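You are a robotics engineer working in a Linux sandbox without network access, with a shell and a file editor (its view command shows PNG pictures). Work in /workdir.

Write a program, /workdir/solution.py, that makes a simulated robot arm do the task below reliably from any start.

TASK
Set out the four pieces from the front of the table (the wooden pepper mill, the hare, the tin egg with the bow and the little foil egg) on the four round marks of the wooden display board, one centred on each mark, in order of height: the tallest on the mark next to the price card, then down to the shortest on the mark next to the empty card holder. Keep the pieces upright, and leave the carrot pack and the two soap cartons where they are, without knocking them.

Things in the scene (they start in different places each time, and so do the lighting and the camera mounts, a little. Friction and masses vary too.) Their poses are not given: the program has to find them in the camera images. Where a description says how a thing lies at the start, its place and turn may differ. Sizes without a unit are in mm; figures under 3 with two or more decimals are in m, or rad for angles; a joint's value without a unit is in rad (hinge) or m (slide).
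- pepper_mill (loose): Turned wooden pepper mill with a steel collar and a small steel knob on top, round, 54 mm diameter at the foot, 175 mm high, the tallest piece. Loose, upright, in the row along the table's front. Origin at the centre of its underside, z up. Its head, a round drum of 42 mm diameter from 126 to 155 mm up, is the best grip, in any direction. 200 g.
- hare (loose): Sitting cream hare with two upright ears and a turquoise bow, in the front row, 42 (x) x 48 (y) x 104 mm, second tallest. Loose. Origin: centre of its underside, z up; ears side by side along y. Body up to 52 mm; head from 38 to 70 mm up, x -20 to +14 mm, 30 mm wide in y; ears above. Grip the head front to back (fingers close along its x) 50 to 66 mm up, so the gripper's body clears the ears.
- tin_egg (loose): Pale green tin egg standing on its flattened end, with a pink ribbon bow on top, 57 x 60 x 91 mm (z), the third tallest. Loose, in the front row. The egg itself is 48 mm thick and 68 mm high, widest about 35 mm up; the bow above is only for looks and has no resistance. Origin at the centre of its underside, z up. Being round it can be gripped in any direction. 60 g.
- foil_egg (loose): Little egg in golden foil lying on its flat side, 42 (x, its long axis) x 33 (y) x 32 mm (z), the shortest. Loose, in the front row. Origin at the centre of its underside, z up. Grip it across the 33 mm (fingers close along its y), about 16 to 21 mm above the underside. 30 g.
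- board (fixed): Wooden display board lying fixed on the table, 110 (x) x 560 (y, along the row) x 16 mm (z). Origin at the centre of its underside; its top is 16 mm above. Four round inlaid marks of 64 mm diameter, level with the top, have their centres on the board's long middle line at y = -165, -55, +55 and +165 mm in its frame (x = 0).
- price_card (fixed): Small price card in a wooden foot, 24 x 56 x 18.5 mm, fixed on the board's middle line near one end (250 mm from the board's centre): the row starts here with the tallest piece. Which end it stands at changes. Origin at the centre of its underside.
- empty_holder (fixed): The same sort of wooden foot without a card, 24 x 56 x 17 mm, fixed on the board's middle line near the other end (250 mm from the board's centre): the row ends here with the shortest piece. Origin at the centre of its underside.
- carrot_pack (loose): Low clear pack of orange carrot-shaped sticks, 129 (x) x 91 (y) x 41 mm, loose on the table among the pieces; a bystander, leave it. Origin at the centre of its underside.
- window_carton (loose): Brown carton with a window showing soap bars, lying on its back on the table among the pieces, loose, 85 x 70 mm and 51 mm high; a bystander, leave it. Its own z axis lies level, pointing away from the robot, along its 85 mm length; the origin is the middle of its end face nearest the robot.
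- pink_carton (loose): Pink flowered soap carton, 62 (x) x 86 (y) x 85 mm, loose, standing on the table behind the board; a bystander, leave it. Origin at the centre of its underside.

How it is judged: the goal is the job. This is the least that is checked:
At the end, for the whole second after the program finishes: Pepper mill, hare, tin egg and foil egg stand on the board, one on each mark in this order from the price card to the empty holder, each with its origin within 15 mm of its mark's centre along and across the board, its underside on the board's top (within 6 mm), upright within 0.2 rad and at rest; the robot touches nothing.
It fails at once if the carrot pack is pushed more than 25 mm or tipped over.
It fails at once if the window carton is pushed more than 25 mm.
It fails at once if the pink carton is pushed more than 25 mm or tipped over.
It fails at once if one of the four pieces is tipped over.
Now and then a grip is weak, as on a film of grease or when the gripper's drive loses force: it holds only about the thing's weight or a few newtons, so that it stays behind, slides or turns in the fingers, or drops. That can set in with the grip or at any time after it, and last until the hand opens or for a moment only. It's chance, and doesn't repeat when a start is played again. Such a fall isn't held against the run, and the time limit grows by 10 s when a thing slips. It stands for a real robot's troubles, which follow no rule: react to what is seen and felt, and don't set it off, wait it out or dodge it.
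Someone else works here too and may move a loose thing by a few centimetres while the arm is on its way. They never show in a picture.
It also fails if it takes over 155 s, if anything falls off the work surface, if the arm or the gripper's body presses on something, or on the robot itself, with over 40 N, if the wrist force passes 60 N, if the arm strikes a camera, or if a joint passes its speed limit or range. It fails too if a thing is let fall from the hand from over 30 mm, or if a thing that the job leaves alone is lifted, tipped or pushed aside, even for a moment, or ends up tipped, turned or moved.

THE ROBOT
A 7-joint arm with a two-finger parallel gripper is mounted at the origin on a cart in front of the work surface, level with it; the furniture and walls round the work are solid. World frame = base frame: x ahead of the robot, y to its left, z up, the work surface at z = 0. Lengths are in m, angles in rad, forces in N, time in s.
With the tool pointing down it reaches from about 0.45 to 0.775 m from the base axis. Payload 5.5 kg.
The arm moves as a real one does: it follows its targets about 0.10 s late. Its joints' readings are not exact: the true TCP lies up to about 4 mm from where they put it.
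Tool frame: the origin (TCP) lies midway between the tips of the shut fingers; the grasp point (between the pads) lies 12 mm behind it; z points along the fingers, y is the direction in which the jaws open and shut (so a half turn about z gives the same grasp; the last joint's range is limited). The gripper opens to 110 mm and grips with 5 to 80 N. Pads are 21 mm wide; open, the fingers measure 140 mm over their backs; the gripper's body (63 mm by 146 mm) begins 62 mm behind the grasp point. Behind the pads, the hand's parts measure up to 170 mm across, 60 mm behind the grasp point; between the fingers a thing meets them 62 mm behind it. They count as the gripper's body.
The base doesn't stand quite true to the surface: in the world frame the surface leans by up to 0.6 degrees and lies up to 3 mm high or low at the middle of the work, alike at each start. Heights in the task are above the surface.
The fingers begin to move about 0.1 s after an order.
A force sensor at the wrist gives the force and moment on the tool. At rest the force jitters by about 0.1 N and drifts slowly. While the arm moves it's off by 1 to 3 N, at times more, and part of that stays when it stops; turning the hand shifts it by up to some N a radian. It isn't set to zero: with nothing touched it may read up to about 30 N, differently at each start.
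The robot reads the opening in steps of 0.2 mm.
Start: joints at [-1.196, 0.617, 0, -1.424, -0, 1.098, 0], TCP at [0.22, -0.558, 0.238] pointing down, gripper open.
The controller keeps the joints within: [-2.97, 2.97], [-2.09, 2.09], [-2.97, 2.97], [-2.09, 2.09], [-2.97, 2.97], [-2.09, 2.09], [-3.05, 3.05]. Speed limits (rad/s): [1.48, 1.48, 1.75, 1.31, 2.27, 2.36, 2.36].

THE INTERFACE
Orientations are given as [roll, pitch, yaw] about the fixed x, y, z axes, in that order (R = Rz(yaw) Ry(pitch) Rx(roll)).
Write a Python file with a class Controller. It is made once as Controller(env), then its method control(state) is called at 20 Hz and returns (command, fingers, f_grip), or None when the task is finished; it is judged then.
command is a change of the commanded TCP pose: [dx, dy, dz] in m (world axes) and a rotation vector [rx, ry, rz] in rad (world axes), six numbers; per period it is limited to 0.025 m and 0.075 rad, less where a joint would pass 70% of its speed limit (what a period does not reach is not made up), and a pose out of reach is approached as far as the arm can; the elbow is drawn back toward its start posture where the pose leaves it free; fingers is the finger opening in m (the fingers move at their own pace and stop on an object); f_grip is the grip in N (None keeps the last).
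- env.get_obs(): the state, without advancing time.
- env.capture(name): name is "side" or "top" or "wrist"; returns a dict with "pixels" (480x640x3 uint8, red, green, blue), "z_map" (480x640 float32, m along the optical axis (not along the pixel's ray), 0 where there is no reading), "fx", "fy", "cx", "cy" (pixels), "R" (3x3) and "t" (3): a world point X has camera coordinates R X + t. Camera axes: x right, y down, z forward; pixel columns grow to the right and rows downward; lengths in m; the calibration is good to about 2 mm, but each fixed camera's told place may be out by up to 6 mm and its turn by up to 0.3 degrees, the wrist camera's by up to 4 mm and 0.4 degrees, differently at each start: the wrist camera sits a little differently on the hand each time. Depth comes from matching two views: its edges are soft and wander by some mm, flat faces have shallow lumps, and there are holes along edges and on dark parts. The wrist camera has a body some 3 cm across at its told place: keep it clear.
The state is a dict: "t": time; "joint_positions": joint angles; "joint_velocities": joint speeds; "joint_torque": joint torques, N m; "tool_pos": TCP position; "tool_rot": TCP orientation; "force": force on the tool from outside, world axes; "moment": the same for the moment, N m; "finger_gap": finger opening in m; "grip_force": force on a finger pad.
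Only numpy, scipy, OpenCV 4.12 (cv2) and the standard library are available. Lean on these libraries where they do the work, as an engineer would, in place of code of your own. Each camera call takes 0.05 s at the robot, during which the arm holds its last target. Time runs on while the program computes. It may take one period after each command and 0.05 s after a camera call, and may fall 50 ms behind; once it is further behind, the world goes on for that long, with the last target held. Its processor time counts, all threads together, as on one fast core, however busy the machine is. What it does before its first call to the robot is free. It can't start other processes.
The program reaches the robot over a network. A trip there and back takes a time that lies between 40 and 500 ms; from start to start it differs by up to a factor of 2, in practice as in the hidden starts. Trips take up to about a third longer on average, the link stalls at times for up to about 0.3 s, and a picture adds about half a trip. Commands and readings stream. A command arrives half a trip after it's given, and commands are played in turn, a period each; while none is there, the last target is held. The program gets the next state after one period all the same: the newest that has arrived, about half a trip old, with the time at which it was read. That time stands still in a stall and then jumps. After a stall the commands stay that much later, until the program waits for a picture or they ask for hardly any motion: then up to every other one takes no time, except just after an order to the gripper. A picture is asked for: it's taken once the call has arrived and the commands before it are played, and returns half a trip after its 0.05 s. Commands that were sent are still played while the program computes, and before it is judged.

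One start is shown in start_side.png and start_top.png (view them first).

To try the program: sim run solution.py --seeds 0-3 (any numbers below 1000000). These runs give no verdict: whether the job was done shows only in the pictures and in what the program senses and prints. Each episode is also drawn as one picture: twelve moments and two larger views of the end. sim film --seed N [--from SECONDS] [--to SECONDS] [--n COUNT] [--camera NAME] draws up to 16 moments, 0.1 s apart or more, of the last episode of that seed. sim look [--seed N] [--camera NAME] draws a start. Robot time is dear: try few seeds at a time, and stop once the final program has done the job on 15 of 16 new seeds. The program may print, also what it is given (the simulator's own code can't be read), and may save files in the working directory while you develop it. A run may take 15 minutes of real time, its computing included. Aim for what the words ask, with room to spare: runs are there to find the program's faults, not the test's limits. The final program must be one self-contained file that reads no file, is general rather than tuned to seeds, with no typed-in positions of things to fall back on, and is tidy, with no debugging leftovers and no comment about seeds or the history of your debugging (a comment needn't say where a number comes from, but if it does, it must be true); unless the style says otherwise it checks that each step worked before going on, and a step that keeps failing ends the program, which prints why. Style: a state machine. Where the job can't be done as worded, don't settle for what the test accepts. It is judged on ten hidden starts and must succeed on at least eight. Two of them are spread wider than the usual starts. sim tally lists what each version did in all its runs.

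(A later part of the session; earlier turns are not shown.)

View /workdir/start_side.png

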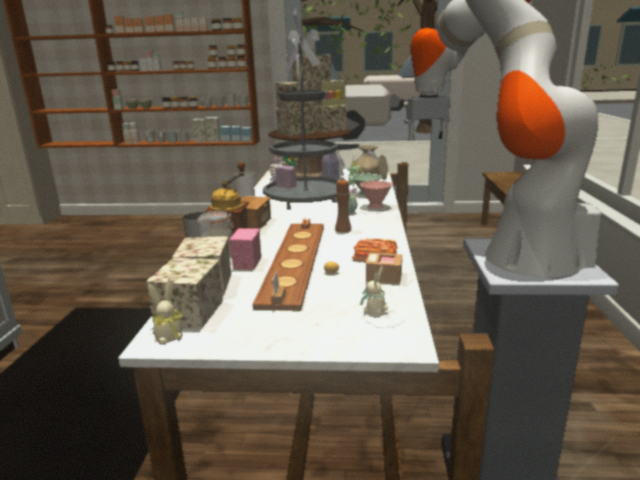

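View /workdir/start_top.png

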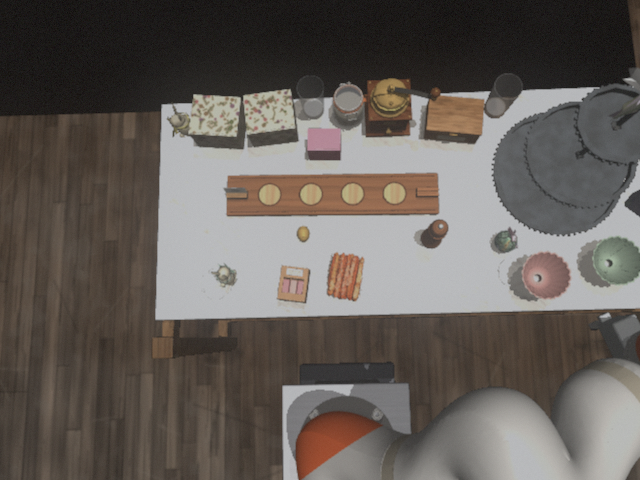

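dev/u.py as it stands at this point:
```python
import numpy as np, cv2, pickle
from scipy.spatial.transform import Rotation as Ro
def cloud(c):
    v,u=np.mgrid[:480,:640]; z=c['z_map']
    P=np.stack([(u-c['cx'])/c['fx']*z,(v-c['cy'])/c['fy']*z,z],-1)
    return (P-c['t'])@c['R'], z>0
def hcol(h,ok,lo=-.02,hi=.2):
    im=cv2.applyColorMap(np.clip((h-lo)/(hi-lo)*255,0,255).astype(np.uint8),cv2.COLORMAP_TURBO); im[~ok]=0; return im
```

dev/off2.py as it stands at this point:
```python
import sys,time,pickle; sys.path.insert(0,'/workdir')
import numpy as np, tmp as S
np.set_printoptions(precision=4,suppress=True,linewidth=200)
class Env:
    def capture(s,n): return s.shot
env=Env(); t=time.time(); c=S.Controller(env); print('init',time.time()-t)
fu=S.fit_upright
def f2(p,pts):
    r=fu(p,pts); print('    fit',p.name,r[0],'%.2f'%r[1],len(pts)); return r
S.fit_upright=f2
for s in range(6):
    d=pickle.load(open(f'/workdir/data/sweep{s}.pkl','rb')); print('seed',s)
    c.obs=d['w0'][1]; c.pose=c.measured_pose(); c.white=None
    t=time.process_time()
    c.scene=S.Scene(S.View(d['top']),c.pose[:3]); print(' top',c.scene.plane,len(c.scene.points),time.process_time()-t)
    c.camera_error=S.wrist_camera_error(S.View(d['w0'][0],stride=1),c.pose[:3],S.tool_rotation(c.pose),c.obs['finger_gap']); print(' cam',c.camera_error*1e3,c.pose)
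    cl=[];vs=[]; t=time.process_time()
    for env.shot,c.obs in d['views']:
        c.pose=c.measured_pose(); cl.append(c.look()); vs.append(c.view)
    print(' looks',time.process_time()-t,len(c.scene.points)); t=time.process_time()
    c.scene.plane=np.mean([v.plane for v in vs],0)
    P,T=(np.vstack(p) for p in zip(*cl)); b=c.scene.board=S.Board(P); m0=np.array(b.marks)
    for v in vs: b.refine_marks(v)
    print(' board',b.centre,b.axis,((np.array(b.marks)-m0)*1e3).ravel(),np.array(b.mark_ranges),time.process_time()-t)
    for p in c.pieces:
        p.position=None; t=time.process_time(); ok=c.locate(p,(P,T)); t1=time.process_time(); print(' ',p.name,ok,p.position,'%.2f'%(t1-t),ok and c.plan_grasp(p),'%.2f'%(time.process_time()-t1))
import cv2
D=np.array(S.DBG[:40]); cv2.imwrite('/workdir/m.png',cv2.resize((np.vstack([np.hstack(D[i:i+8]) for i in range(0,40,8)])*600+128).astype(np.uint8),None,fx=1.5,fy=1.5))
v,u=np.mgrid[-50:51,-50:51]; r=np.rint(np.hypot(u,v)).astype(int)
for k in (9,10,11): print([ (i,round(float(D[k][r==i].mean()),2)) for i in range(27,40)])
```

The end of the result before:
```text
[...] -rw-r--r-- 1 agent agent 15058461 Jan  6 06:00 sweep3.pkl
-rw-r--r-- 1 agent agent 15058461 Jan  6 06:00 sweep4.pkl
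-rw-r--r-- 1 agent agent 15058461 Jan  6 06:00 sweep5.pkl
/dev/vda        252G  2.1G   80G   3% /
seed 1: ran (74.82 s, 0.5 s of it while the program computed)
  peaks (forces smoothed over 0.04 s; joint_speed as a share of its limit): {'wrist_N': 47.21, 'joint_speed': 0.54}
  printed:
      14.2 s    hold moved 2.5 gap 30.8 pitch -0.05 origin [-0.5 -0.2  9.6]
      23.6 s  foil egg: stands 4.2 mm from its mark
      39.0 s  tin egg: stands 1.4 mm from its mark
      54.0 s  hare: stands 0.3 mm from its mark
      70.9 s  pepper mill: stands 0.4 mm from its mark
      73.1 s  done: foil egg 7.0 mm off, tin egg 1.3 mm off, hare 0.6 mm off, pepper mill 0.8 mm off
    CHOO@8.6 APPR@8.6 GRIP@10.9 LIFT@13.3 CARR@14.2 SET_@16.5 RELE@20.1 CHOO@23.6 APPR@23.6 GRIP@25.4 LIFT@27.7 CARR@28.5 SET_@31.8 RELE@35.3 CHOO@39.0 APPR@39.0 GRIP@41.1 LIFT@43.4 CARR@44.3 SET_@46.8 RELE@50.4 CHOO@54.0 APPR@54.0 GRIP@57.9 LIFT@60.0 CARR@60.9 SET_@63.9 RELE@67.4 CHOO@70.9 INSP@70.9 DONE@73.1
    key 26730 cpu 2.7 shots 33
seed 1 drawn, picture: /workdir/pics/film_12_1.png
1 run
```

```bash
cd /workdir/dev; cat > lg.py <<'E'
import sys,pickle,numpy as np
L=pickle.load(open(f'/workdir/data/r_{sys.argv[1]}/log.pkl','rb')); a,b=float(sys.argv[2]),float(sys.argv[3]); k=int(sys.argv[4]) if len(sys.argv)>4 else 1
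f0=None
for st,s,p,o,pc in L[::k]:
    if a<=st['t']<=b:
        if f0 is None: f0=st['force']
        print('%.2f %s'%(st['t'],s[:5]),(st['tool_pos']*1e3).round(1),'cmdz %.1f'%(p[2]*1e3),'F',(st['force']-f0).round(1),'gap %.1f/%.0f'%(st['finger_gap']*1e3,o*1e3),'g %.1f'%st['grip_force'])
E
cat > sh.py <<'E'
import sys,pickle,glob,numpy as np,cv2
from u import *
ims=[]
for i in sys.argv[2:]:
    d=pickle.load(open(f'/workdir/data/r_{sys.argv[1]}/{int(i):03d}.pkl','rb')); c=d['shot']; P,ok=cloud(c)
    im=np.ascontiguousarray(c['pixels'][...,::-1]); im=np.clip(im*1.4,0,255).astype(np.uint8); cv2.putText(im,'%s %s %s %.1f'%(i,d['state'],d['piece'],d['obs']['t']),(5,20),0,.7,(0,255,255),2)
    ims.append(im)
while len(ims)%3: ims.append(ims[0]*0)
cv2.imwrite('/workdir/m.png',np.vstack([np.hstack(ims[i:i+3]) for i in range(0,len(ims),3)]))
E
python3 lg.py 26730 11.8 14.2; python3 lg.py 26730 16.9 22 2;  python3 lg.py 26730 64.5 68.5 2; python3 sh.py 26730 8 9 10 11 12 32 15 21 28
```

View /workdir/m.png

```text
11.82 GRIP [458.1  56.5  37.6] cmdz 7.0 F [0. 0. 0.] gap 67.0/67 g 0.0
11.88 GRIP [458.1  56.5  30.6] cmdz 6.6 F [-1.2  0.3  0.8] gap 67.0/67 g 0.0
11.93 GRIP [458.1  56.5  25.6] cmdz 6.6 F [ 0.1 -0.7  0.6] gap 67.0/67 g 0.0
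11.98 GRIP [458.1  56.5  18.7] cmdz 6.6 F [ 0.3 -2.2 -1.5] gap 67.0/67 g 0.0
12.03 GRIP [458.   56.5  14.3] cmdz 6.6 F [ 0.9 -1.2 -1.9] gap 67.0/67 g 0.0
12.07 GRIP [458.   56.5  10.4] cmdz 6.6 F [ 0.4 -0.1 -3.5] gap 67.0/67 g 0.0
12.13 GRIP [457.9  56.5   7.8] cmdz 6.6 F [-0.4 -0.5 -2.1] gap 67.0/67 g 0.0
12.18 GRIP [457.9  56.5   7. ] cmdz 6.6 F [-0.4 -0.5 -1.1] gap 67.0/0 g 0.0
12.51 GRIP [458.   56.5   6.6] cmdz 6.6 F [-0.5 -0.4 -0.1] gap 67.0/0 g 0.0
12.56 GRIP [458.   56.5   6.6] cmdz 6.6 F [-0.3 -0.5 -0.5] gap 67.0/0 g 0.0
12.60 GRIP [458.   56.5   6.6] cmdz 6.6 F [-0.5 -0.6 -0.2] gap 67.0/0 g 0.0
12.66 GRIP [458.   56.5   6.6] cmdz 6.6 F [-0.6 -0.5 -0.3] gap 67.0/0 g 0.0
12.71 GRIP [458.   56.5   6.6] cmdz 6.6 F [-0.3 -0.5 -0. ] gap 67.0/0 g 0.0
12.76 GRIP [458.   56.6   6.6] cmdz 6.6 F [-0.6 -0.3 -0.2] gap 57.9/0 g 0.0
12.81 GRIP [458.   56.5   6.6] cmdz 6.6 F [-0.6 -0.3 -0.3] gap 41.0/0 g 0.0
12.86 GRIP [458.   56.5   6.6] cmdz 6.6 F [-0.6 -0.4 -0.4] gap 30.8/0 g 15.0
12.90 GRIP [458.   56.5   6.6] cmdz 6.6 F [-0.3 -0.3 -0.4] gap 30.8/0 g 15.0
12.96 GRIP [458.   56.5   6.6] cmdz 6.6 F [-0.5 -0.5 -0.4] gap 30.8/0 g 15.0
13.01 GRIP [458.   56.5   6.6] cmdz 6.6 F [-0.6 -0.5 -0.4] gap 30.8/0 g 15.0
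13.05 GRIP [458.   56.5   6.6] cmdz 6.6 F [-0.5 -0.5 -0.2] gap 30.8/0 g 8.4
13.10 GRIP [458.   56.5   6.6] cmdz 6.6 F [-0.3 -0.6 -0.3] gap 31.2/0 g 1.7
13.16 GRIP [458.   56.5   6.6] cmdz 6.6 F [-0.6 -0.6 -0.3] gap 31.2/0 g 1.1
13.21 GRIP [458.   56.5   6.6] cmdz 6.6 F [-0.5 -0.5 -0.1] gap 31.2/0 g 1.1
13.26 GRIP [458.   56.5   6.6] cmdz 6.6 F [-0.5 -0.4 -0.4] gap 31.2/0 g 1.1
13.31 LIFT [458.   56.5   6.6] cmdz 7.4 F [-0.3 -0.5 -0.3] gap 31.2/0 g 1.1
13.64 LIFT [458.   56.5   6.6] cmdz 9.1 F [-0.3 -0.5 -0.6] gap 31.2/0 g 1.1
13.68 LIFT [458.   56.5   6.6] cmdz 11.6 F [-0.2 -0.4 -0.5] gap 31.2/0 g 1.1
13.74 LIFT [458.   56.5   6.6] cmdz 14.1 F [-0.2 -0.5 -0.3] gap 31.2/0 g 1.1
13.79 LIFT [458.   56.5   6.6] cmdz 16.4 F [-0.2 -0.3 -1. ] gap 31.2/0 g 1.1
13.84 LIFT [458.   56.5   6.9] cmdz 17.9 F [-0.3 -0.4 -1.8] gap 31.2/0 g 1.1
13.89 LIFT [458.   56.5   7.9] cmdz 18.6 F [-0.4 -1.1 -1.8] gap 31.2/0 g 1.1
13.94 LIFT [458.   56.5   9.7] cmdz 18.6 F [-0.6 -0.4 -1.7] gap 30.8/0 g 15.0
13.99 LIFT [458.   56.5  11.9] cmdz 18.6 F [ 0.3 -0.7 -0.9] gap 30.8/0 g 15.0
14.04 LIFT [458.   56.5  14.2] cmdz 18.6 F [-0.1 -1.1  0.1] gap 30.8/0 g 15.0
14.08 LIFT [458.   56.5  15.9] cmdz 18.6 F [ 0.2 -0.6 -0.2] gap 30.8/0 g 15.0
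14.13 LIFT [458.1  56.5  17.3] cmdz 18.6 F [-0.4 -0.6 -0.4] gap 30.8/0 g 15.0
14.18 CARRY [458.1  56.5  18.1] cmdz 20.6 F [ 0.6 -0.8  0.1] gap 30.8/0 g 15.0
16.94 SET_D [559.8 245.5  38.3] cmdz 30.8 F [0. 0. 0.] gap 30.8/0 g 15.0
17.03 SET_D [559.8 245.6  37.9] cmdz 27.7 F [ 0.4 -0.1  0.6] gap 30.8/0 g 15.0
17.13 SET_D [559.9 245.5  35.2] cmdz 27.3 F [-0.1  0.6  0.3] gap 30.8/0 g 15.0
17.23 SET_D [559.8 245.5  30.8] cmdz 27.3 F [ 0.4 -0.2 -1.2] gap 30.8/0 g 15.0
17.33 SET_D [559.7 245.5  28. ] cmdz 27.3 F [ 0.  -0.5 -1.8] gap 30.8/0 g 15.0
17.43 SET_D [559.7 245.5  27.4] cmdz 26.8 F [ 0.3 -0.1 -0.5] gap 30.8/0 g 15.0
17.54 SET_D [559.8 245.5  27.3] cmdz 25.8 F [ 0.3 -0.1 -0.3] gap 30.8/0 g 15.0
17.63 SET_D [559.8 245.5  27.2] cmdz 24.8 F [ 0.4 -0.1 -0.3] gap 30.8/0 g 15.0
17.73 SET_D [559.8 245.5  26.7] cmdz 23.8 F [ 0.5  0.3 -0.3] gap 30.8/0 g 15.0
17.83 SET_D [559.8 245.5  25.9] cmdz 22.8 F [ 0.3  0.5 -0. ] gap 30.8/0 g 15.0
17.93 SET_D [559.8 245.5  24.9] cmdz 21.8 F [ 0.3  0.6 -0.1] gap 30.8/0 g 15.0
18.03 SET_D [559.8 245.5  23.9] cmdz 21.3 F [ 0.1  0.2 -0.2] gap 30.8/0 g 15.0
18.12 SET_D [559.8 245.5  23. ] cmdz 21.3 F [ 0.2 -0.3  1.8] gap 30.8/0 g 15.0
18.23 SET_D [560.  245.7  22.3] cmdz 21.3 F [-3.6 -0.4 20.5] gap 30.8/0 g 15.0
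18.34 SET_D [560.2 245.9  22.1] cmdz 21.3 F [-3.3  0.  24.4] gap 30.8/0 g 15.0
18.44 SET_D [560.2 245.9  22.1] cmdz 21.3 F [-4.  -0.1 25.3] gap 30.8/0 g 15.0
18.54 SET_D [560.2 245.9  22.1] cmdz 21.3 F [-3.7  0.  24.5] gap 30.8/0 g 15.0
18.63 SET_D [560.2 245.9  22.1] cmdz 21.3 F [-3.5  0.1 24.4] gap 30.8/0 g 15.0
18.74 SET_D [560.2 245.9  22.1] cmdz 21.3 F [-3.7  0.  24.5] gap 30.8/0 g 15.0
18.84 SET_D [560.2 245.9  22.1] cmdz 21.3 F [-3.7  0.  24.4] gap 30.8/0 g 15.0
18.94 SET_D [560.2 245.9  22.1] cmdz 21.3 F [-3.7 -0.2 24.5] gap 30.8/0 g 15.0
19.04 SET_D [560.2 245.9  22.1] cmdz 21.3 F [-3.6 -0.3 24.3] gap 30.8/0 g 15.0
19.13 SET_D [560.2 245.9  22.1] cmdz 21.3 F [-3.5 -0.1 24.4] gap 30.8/0 g 15.0
19.24 SET_D [560.2 245.9  22.1] cmdz 21.3 F [-3.6  0.1 24.4] gap 30.8/0 g 15.0
19.33 SET_D [560.2 245.9  22.1] cmdz 21.3 F [-3.8 -0.2 24.5] gap 30.8/0 g 15.0
19.43 SET_D [560.2 245.9  22.1] cmdz 21.3 F [-3.7 -0.1 24.4] gap 30.8/0 g 15.0
19.53 SET_D [560.2 245.9  22.1] cmdz 21.3 F [-3.5 -0.2 24.4] gap 30.8/0 g 15.0
19.64 SET_D [560.2 245.9  22.1] cmdz 21.3 F [-3.6 -0.5 24.5] gap 30.8/0 g 15.0
19.74 SET_D [560.2 245.9  22.1] cmdz 21.3 F [-3.8 -0.3 24.4] gap 30.8/0 g 15.0
19.84 SET_D [560.2 245.9  22.1] cmdz 21.3 F [-3.7 -0.3 24.4] gap 30.8/0 g 15.0
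19.94 SET_D [560.2 245.9  22.1] cmdz 21.3 F [-3.6 -0.1 24.2] gap 30.8/0 g 15.0
20.03 SET_D [560.2 245.9  22.1] cmdz 21.3 F [-3.7 -0.2 24.3] gap 30.8/0 g 15.0
20.14 RELEA [560.2 245.9  22.1] cmdz 22.1 F [-3.8 -0.3 24.3] gap 30.8/57 g 15.0
20.24 RELEA [560.2 245.9  22.1] cmdz 22.1 F [-3.7 -0.3 24.1] gap 30.8/57 g 15.0
20.33 RELEA [560.2 245.9  22.1] cmdz 22.1 F [-3.7 -0.1 24.2] gap 30.8/57 g 15.0
20.44 RELEA [560.  245.7  21.7] cmdz 22.1 F [ 0.5 -0.3 -0.7] gap 39.9/57 g 0.0
20.53 RELEA [559.8 245.5  21.4] cmdz 22.1 F [ 0.3 -0.6  0.1] gap 54.5/57 g 0.0
20.64 RELEA [559.8 245.5  21.3] cmdz 28.1 F [ 0.4 -0.4  0.1] gap 56.8/57 g 0.0
20.73 RELEA [559.8 245.5  21.3] cmdz 40.1 F [ 0.4 -0.6  0.3] gap 57.0/57 g 0.0
20.84 RELEA [559.7 245.5  22.2] cmdz 52.1 F [ 0.5 -0.6 -1.4] gap 57.0/57 g 0.0
20.93 RELEA [559.6 245.4  27.9] cmdz 64.1 F [ 0.4 -1.  -1.5] gap 57.0/57 g 0.0
21.03 RELEA [559.7 245.5  38.9] cmdz 70.1 F [ 0.4 -0.  -0.5] gap 57.0/57 g 0.0
21.14 RELEA [559.8 245.5  51.8] cmdz 70.2 F [ 0.1  0.2 -1.5] gap 57.0/57 g 0.0
21.24 RELEA [559.9 245.6  62.9] cmdz 70.2 F [-0.2 -0.5  0.8] gap 57.0/57 g 0.0
21.33 RELEA [560.  245.6  68.2] cmdz 70.2 F [0.4 0.1 1.3] gap 57.0/57 g 0.0
21.43 RELEA [559.9 245.6  69.3] cmdz 70.2 F [ 0.1 -0.1  0.4] gap 57.0/57 g 0.0
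21.54 RELEA [559.8 245.5  69.4] cmdz 70.2 F [ 0.2 -0.1  0.2] gap 57.0/57 g 0.0
21.64 RELEA [559.8 245.5  69.4] cmdz 70.2 F [0.3 0.1 0.3] gap 57.0/57 g 0.0
21.74 RELEA [559.8 245.5  69.4] cmdz 70.2 F [-0.1 -0.1  0.1] gap 57.0/57 g 0.0
21.84 RELEA [559.8 245.5  69.4] cmdz 70.2 F [-0.   0.   0.2] gap 57.0/57 g 0.0
21.93 RELEA [559.8 245.5  69.4] cmdz 70.2 F [0.1 0.  0.1] gap 57.0/57 g 0.0
64.58 SET_D [602.4 -83.6 150.2] cmdz 146.5 F [0. 0. 0.] gap 41.5/0 g 30.0
64.67 SET_D [602.3 -83.6 147.4] cmdz 146.5 F [0.7 0.7 0.2] gap 41.5/0 g 30.0
64.78 SET_D [602.3 -83.6 146.5] cmdz 146.0 F [0.2 0.4 1.1] gap 41.5/0 g 30.0
64.88 SET_D [602.4 -83.6 146.4] cmdz 145.0 F [0.4 0.6 1. ] gap 41.5/0 g 30.0
64.98 SET_D [602.4 -83.6 146.3] cmdz 144.0 F [0.4 0.5 1.4] gap 41.5/0 g 30.0
65.08 SET_D [602.4 -83.6 145.8] cmdz 143.0 F [0.4 0.2 1.1] gap 41.5/0 g 30.0
65.17 SET_D [602.4 -83.6 144.9] cmdz 142.0 F [0.4 0.7 1.1] gap 41.5/0 g 30.0
65.28 SET_D [602.4 -83.6 143.9] cmdz 141.0 F [0.3 0.5 1.1] gap 41.5/0 g 30.0
65.38 SET_D [602.4 -83.6 142.9] cmdz 140.5 F [0.3 0.5 0.7] gap 41.5/0 g 30.0
65.47 SET_D [602.5 -83.6 142.3] cmdz 140.5 F [-3.4  1.3 21.6] gap 41.5/0 g 30.0
65.58 SET_D [602.8 -83.7 142.1] cmdz 140.5 F [-7.1  1.2 42.1] gap 41.5/0 g 30.0
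65.68 SET_D [603.  -83.7 142. ] cmdz 140.5 F [-8.7  1.5 49.4] gap 41.5/0 g 30.0
65.78 SET_D [603.  -83.7 142. ] cmdz 140.5 F [-8.9  1.1 49.6] gap 41.5/0 g 30.0
65.88 SET_D [603.  -83.7 142. ] cmdz 140.5 F [-9.1  1.2 49.6] gap 41.5/0 g 30.0
65.97 SET_D [603.  -83.7 142. ] cmdz 140.5 F [-9.   1.1 49.5] gap 41.5/0 g 30.0
66.08 SET_D [603.  -83.8 142. ] cmdz 140.5 F [-9.1  1.1 49.6] gap 41.5/0 g 30.0
66.17 SET_D [603.  -83.7 142. ] cmdz 140.5 F [-9.1  0.9 49.4] gap 41.5/0 g 30.0
66.28 SET_D [603.  -83.7 142. ] cmdz 140.5 F [-8.8  1.2 49.4] gap 41.5/0 g 30.0
66.38 SET_D [603.  -83.7 142. ] cmdz 140.5 F [-9.1  1.1 49.5] gap 41.5/0 g 30.0
66.47 SET_D [603.  -83.7 142. ] cmdz 140.5 F [-9.   1.1 49.6] gap 41.5/0 g 30.0
66.58 SET_D [603.  -83.7 142. ] cmdz 140.5 F [-8.9  1.  49.6] gap 41.5/0 g 30.0
66.68 SET_D [603.  -83.7 142. ] cmdz 140.5 F [-9.1  1.1 49.6] gap 41.5/0 g 30.0
66.78 SET_D [603.  -83.7 142. ] cmdz 140.5 F [-8.8  1.3 49.7] gap 41.5/0 g 30.0
66.88 SET_D [603.  -83.7 142. ] cmdz 140.5 F [-9.   1.1 49.6] gap 41.5/0 g 30.0
66.97 SET_D [603.  -83.7 142. ] cmdz 140.5 F [-9.2  1.4 49.4] gap 41.5/0 g 30.0
67.08 SET_D [603.  -83.7 142. ] cmdz 140.5 F [-9.   1.2 49.4] gap 41.5/0 g 30.0
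67.17 SET_D [603.  -83.7 142. ] cmdz 140.5 F [-9.1  1.1 49.5] gap 41.5/0 g 30.0
67.28 SET_D [603.  -83.7 142. ] cmdz 140.5 F [-9.1  1.3 49.6] gap 41.5/0 g 30.0
67.38 SET_D [603.  -83.7 142. ] cmdz 140.5 F [-8.9  1.  49.7] gap 41.5/0 g 30.0
67.47 RELEA [603.  -83.7 142. ] cmdz 142.0 F [-8.9  1.2 49.6] gap 41.5/66 g 30.0
67.58 RELEA [603.  -83.7 142. ] cmdz 142.0 F [-9.2  1.1 49.6] gap 41.5/66 g 30.0
67.68 RELEA [603.  -83.7 142. ] cmdz 142.0 F [-9.2  1.2 49.4] gap 41.5/66 g 30.0
67.78 RELEA [602.5 -83.6 140.7] cmdz 142.0 F [-0.3  0.6  2.9] gap 59.5/66 g 0.0
67.88 RELEA [602.4 -83.6 140.5] cmdz 148.0 F [0.4 0.7 3.2] gap 65.4/66 g 0.0
67.98 RELEA [602.4 -83.6 140.5] cmdz 160.0 F [0.2 0.7 3.3] gap 65.9/66 g 0.0
68.08 RELEA [602.3 -83.6 141.4] cmdz 172.0 F [0.6 0.5 2.3] gap 65.9/66 g 0.0
68.18 RELEA [602.3 -83.5 147.9] cmdz 184.0 F [0.5 1.3 3.3] gap 65.9/66 g 0.0
68.28 RELEA [602.4 -83.6 159. ] cmdz 196.0 F [1.  0.1 1.6] gap 65.9/66 g 0.0
68.38 RELEA [602.5 -83.6 170.9] cmdz 208.0 F [1.  1.1 2. ] gap 65.9/66 g 0.0
68.48 RELEA [602.5 -83.6 182.9] cmdz 214.8 F [1.1 0.7 2.3] gap 65.9/66 g 0.0
```

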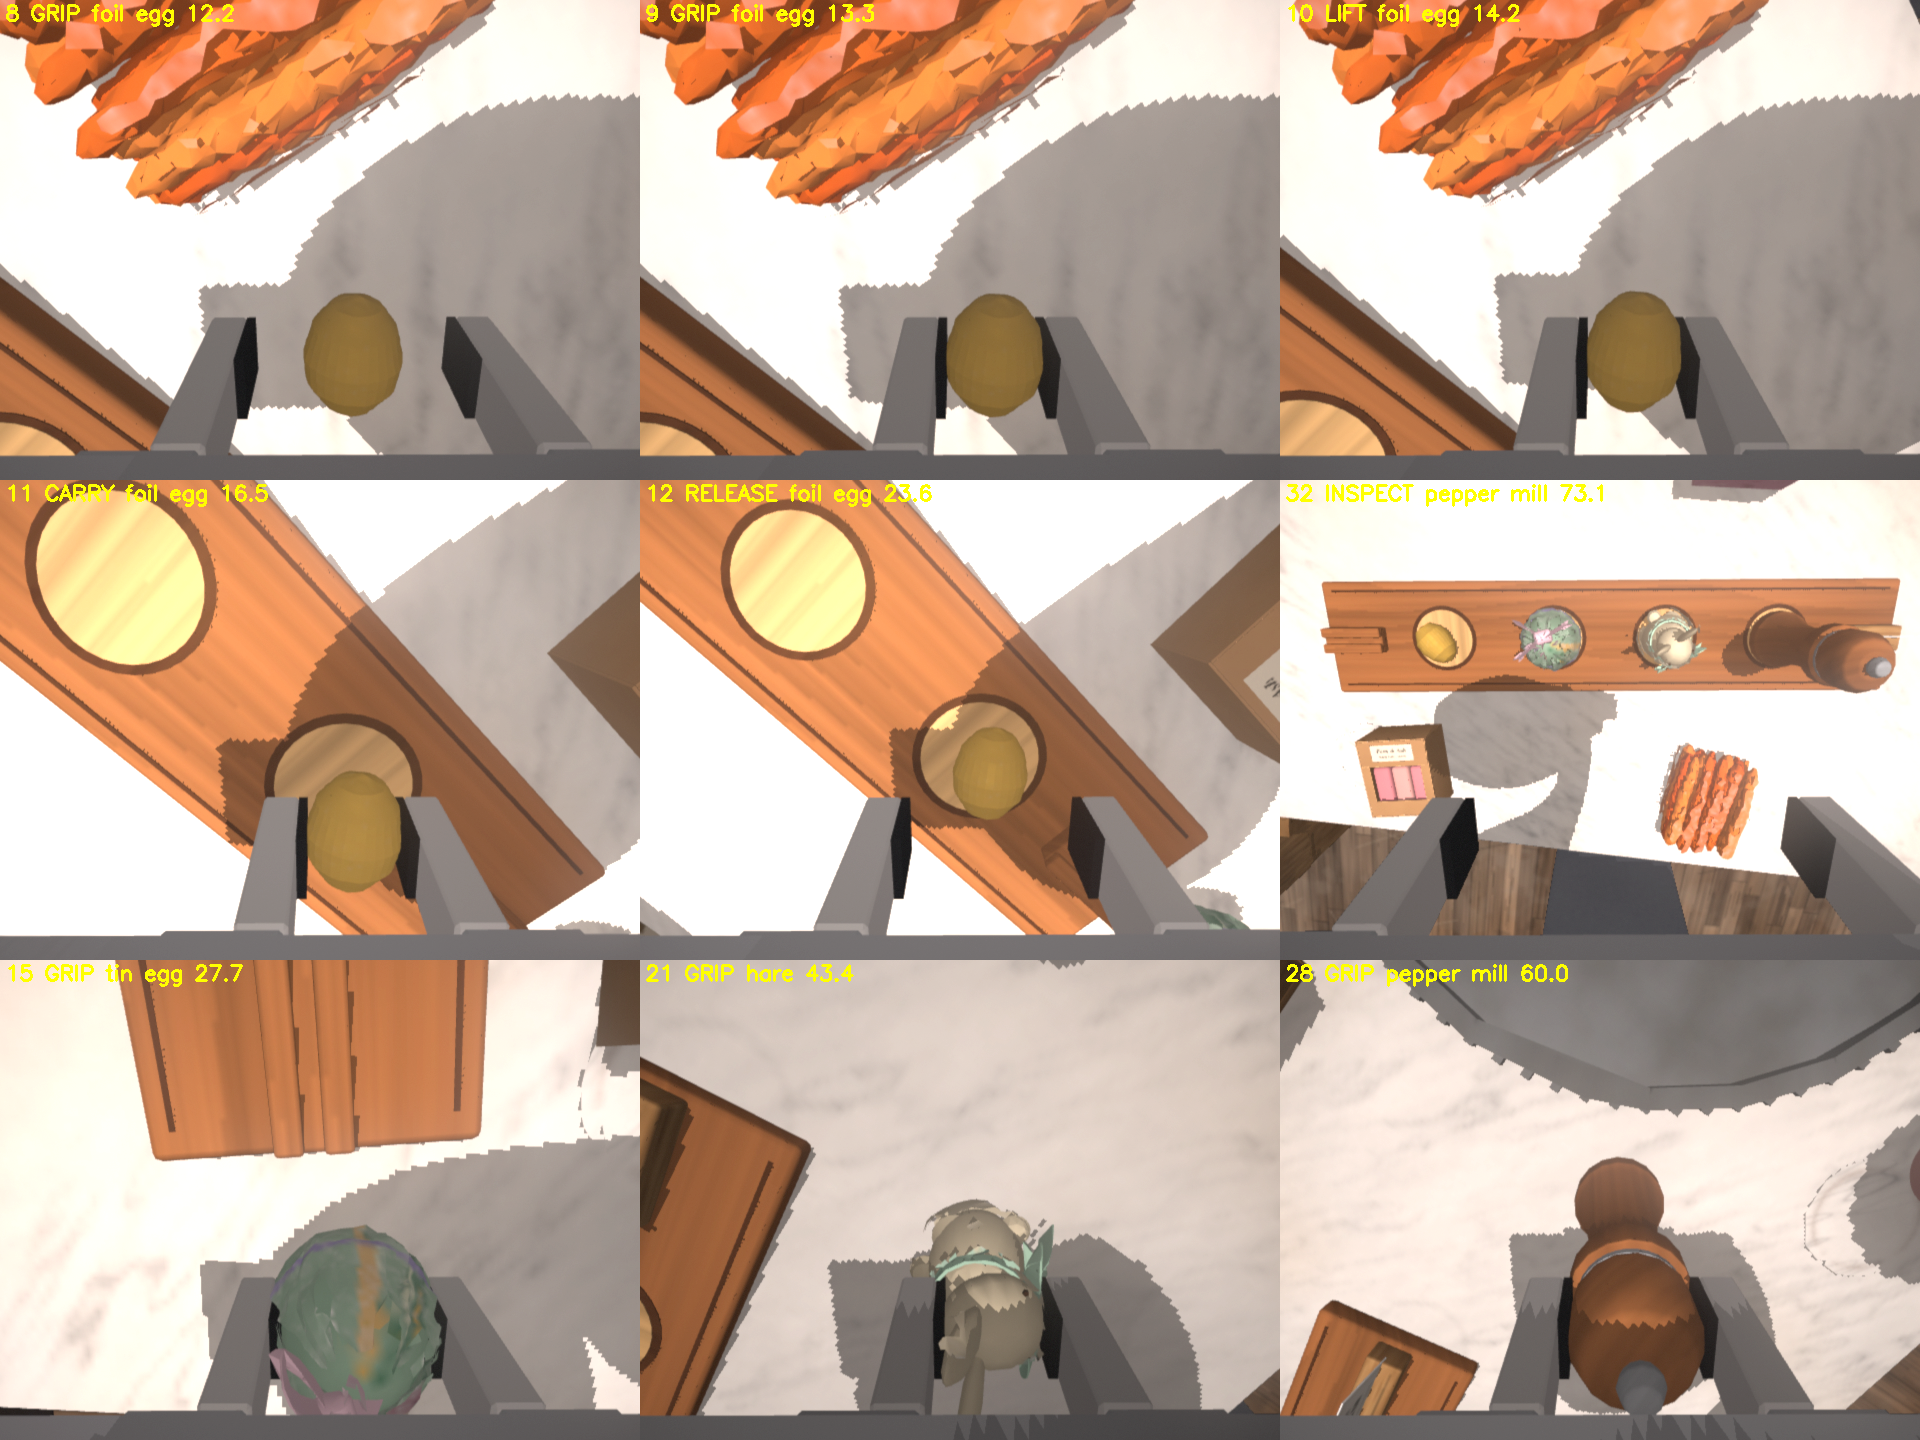

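```bash
cd /workdir; sim film --seed 1 --from 20.2 --to 23.6 --n 16 --camera wrist; cd dev; cat > foil.py <<'E'
import sys,pickle,glob; sys.path.insert(0,'/workdir')
import numpy as np, cv2, solution as S
key=sys.argv[1]; xy=np.array([float(sys.argv[2]),float(sys.argv[3])]); ims=[]
for f in sorted(glob.glob(f'/workdir/data/r_{key}/0*.pkl'))[2:]:
    d=pickle.load(open(f,'rb')); v=S.View(d['shot'])
    y,x=np.mgrid[-120:120,-120:120]*.0004
    uv,z=v.project(np.c_[xy[0]-y.ravel(),xy[1]-x.ravel(),0*x.ravel()+.031]); c=uv[len(uv)//2+120]
    if 0<c[0]<640 and 0<c[1]<450 and d['obs']['t']>float(sys.argv[4]):
        im=cv2.remap(v.pixels[...,::-1].copy(),uv.reshape(240,240,2).astype(np.float32),None,cv2.INTER_CUBIC); cv2.putText(im,'%.1f'%d['obs']['t'],(5,20),0,.7,(0,255,255),2); cv2.circle(im,(120,120),2,(0,0,255),-1); ims.append(im)
while len(ims)%6: ims.append(ims[0]*0)
cv2.imwrite('/workdir/m.png',np.vstack([np.hstack(ims[i:i+6]) for i in range(0,len(ims),6)]))
E
python3 foil.py 26730 .5598 .2455 16
```

View /workdir/m.png

```text
picture: /workdir/pics/part_0_1.png
```

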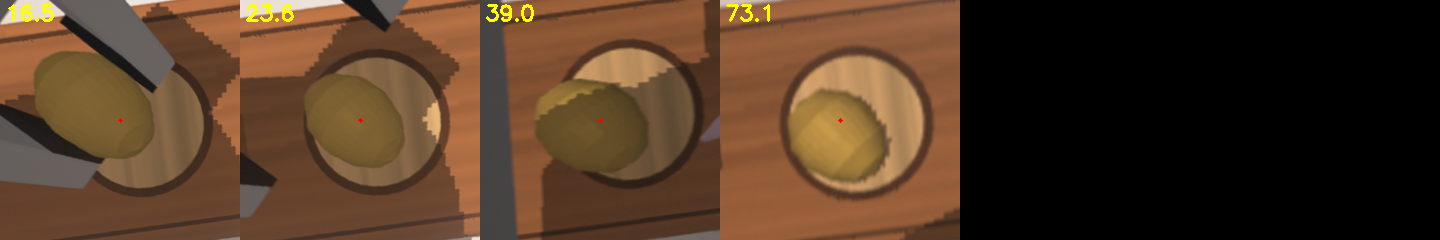

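View /workdir/pics/part_0_1.png

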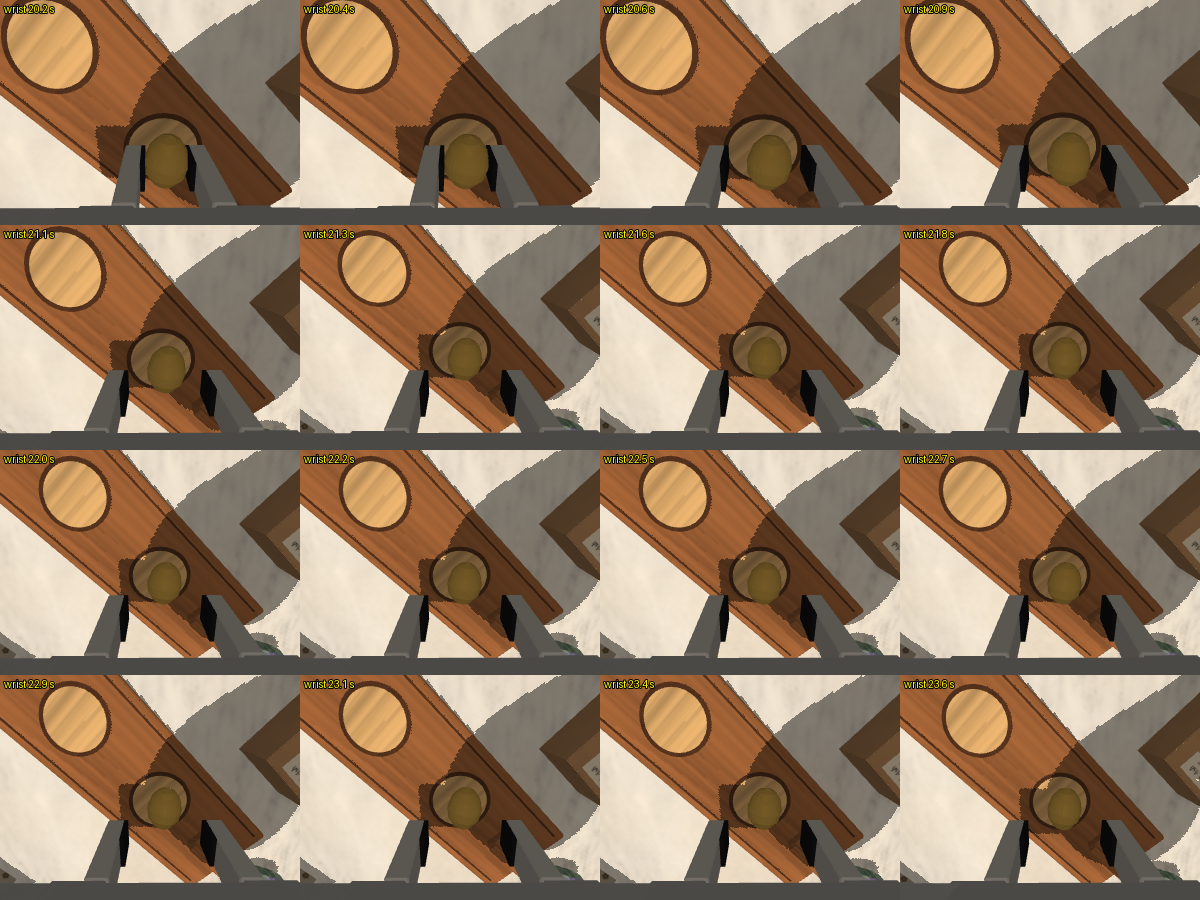

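```bash
cd /workdir/dev; cat > z.py <<'E'
import sys,pickle,glob; sys.path.insert(0,'/workdir')
import numpy as np, cv2, solution as S
key=sys.argv[1]; ims=[]; pl=[]
for i in sys.argv[2:]:
    d=pickle.load(open(f'/workdir/data/r_{key}/{int(i):03d}.pkl','rb')); px=d['shot']['pixels'].astype(float)
    v=S.View(d['shot'],stride=1); ch=v.colours/(v.colours.sum(1,keepdims=True)+1)
    L=(v.points-d['pose'][:3])@S.tool_rotation(d['pose']).as_matrix()
    v.fit_table(np.zeros(3),(.009,.004,.002)); h=v.points[:,2]-v.table_z(v.points)
    base=.016 if d['state']=='RELEASE' else 0
    m=(np.hypot(L[:,0],L[:,1])<.026)&(h>base+.012)&(ch[:,2]<.25)
    u0,v0=v.uv[m].mean(0).astype(int); r=int(.03*435/np.median(np.linalg.norm(v.points[m]-v.eye,axis=1)))
    im=px[v0-r:v0+r,u0-r:u0+r,::-1]; g=im[...,2]; med=np.median(g[r//2:-r//2,r//2:-r//2])
    g=cv2.resize(np.clip((g/med-1)*700+128,0,255).astype(np.uint8),(400,400),interpolation=cv2.INTER_CUBIC)
    p=np.full((400,400),255,np.uint8); mm=m&(abs(L[:,0]-L[m,0].mean())<.004)
    for k in range(0,400,50): p[k]=200;p[:,k]=200
    p[np.clip(400-(h[mm]-base)*1e4,0,399).astype(int),np.clip(200+L[mm,1]*1e4,0,399).astype(int)]=0
    ims.append(np.vstack([g,p]))
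cv2.imwrite('/workdir/m.png',np.hstack(ims))
E
python3 z.py 26730 7 8 9 10 12
```

View /workdir/m.png

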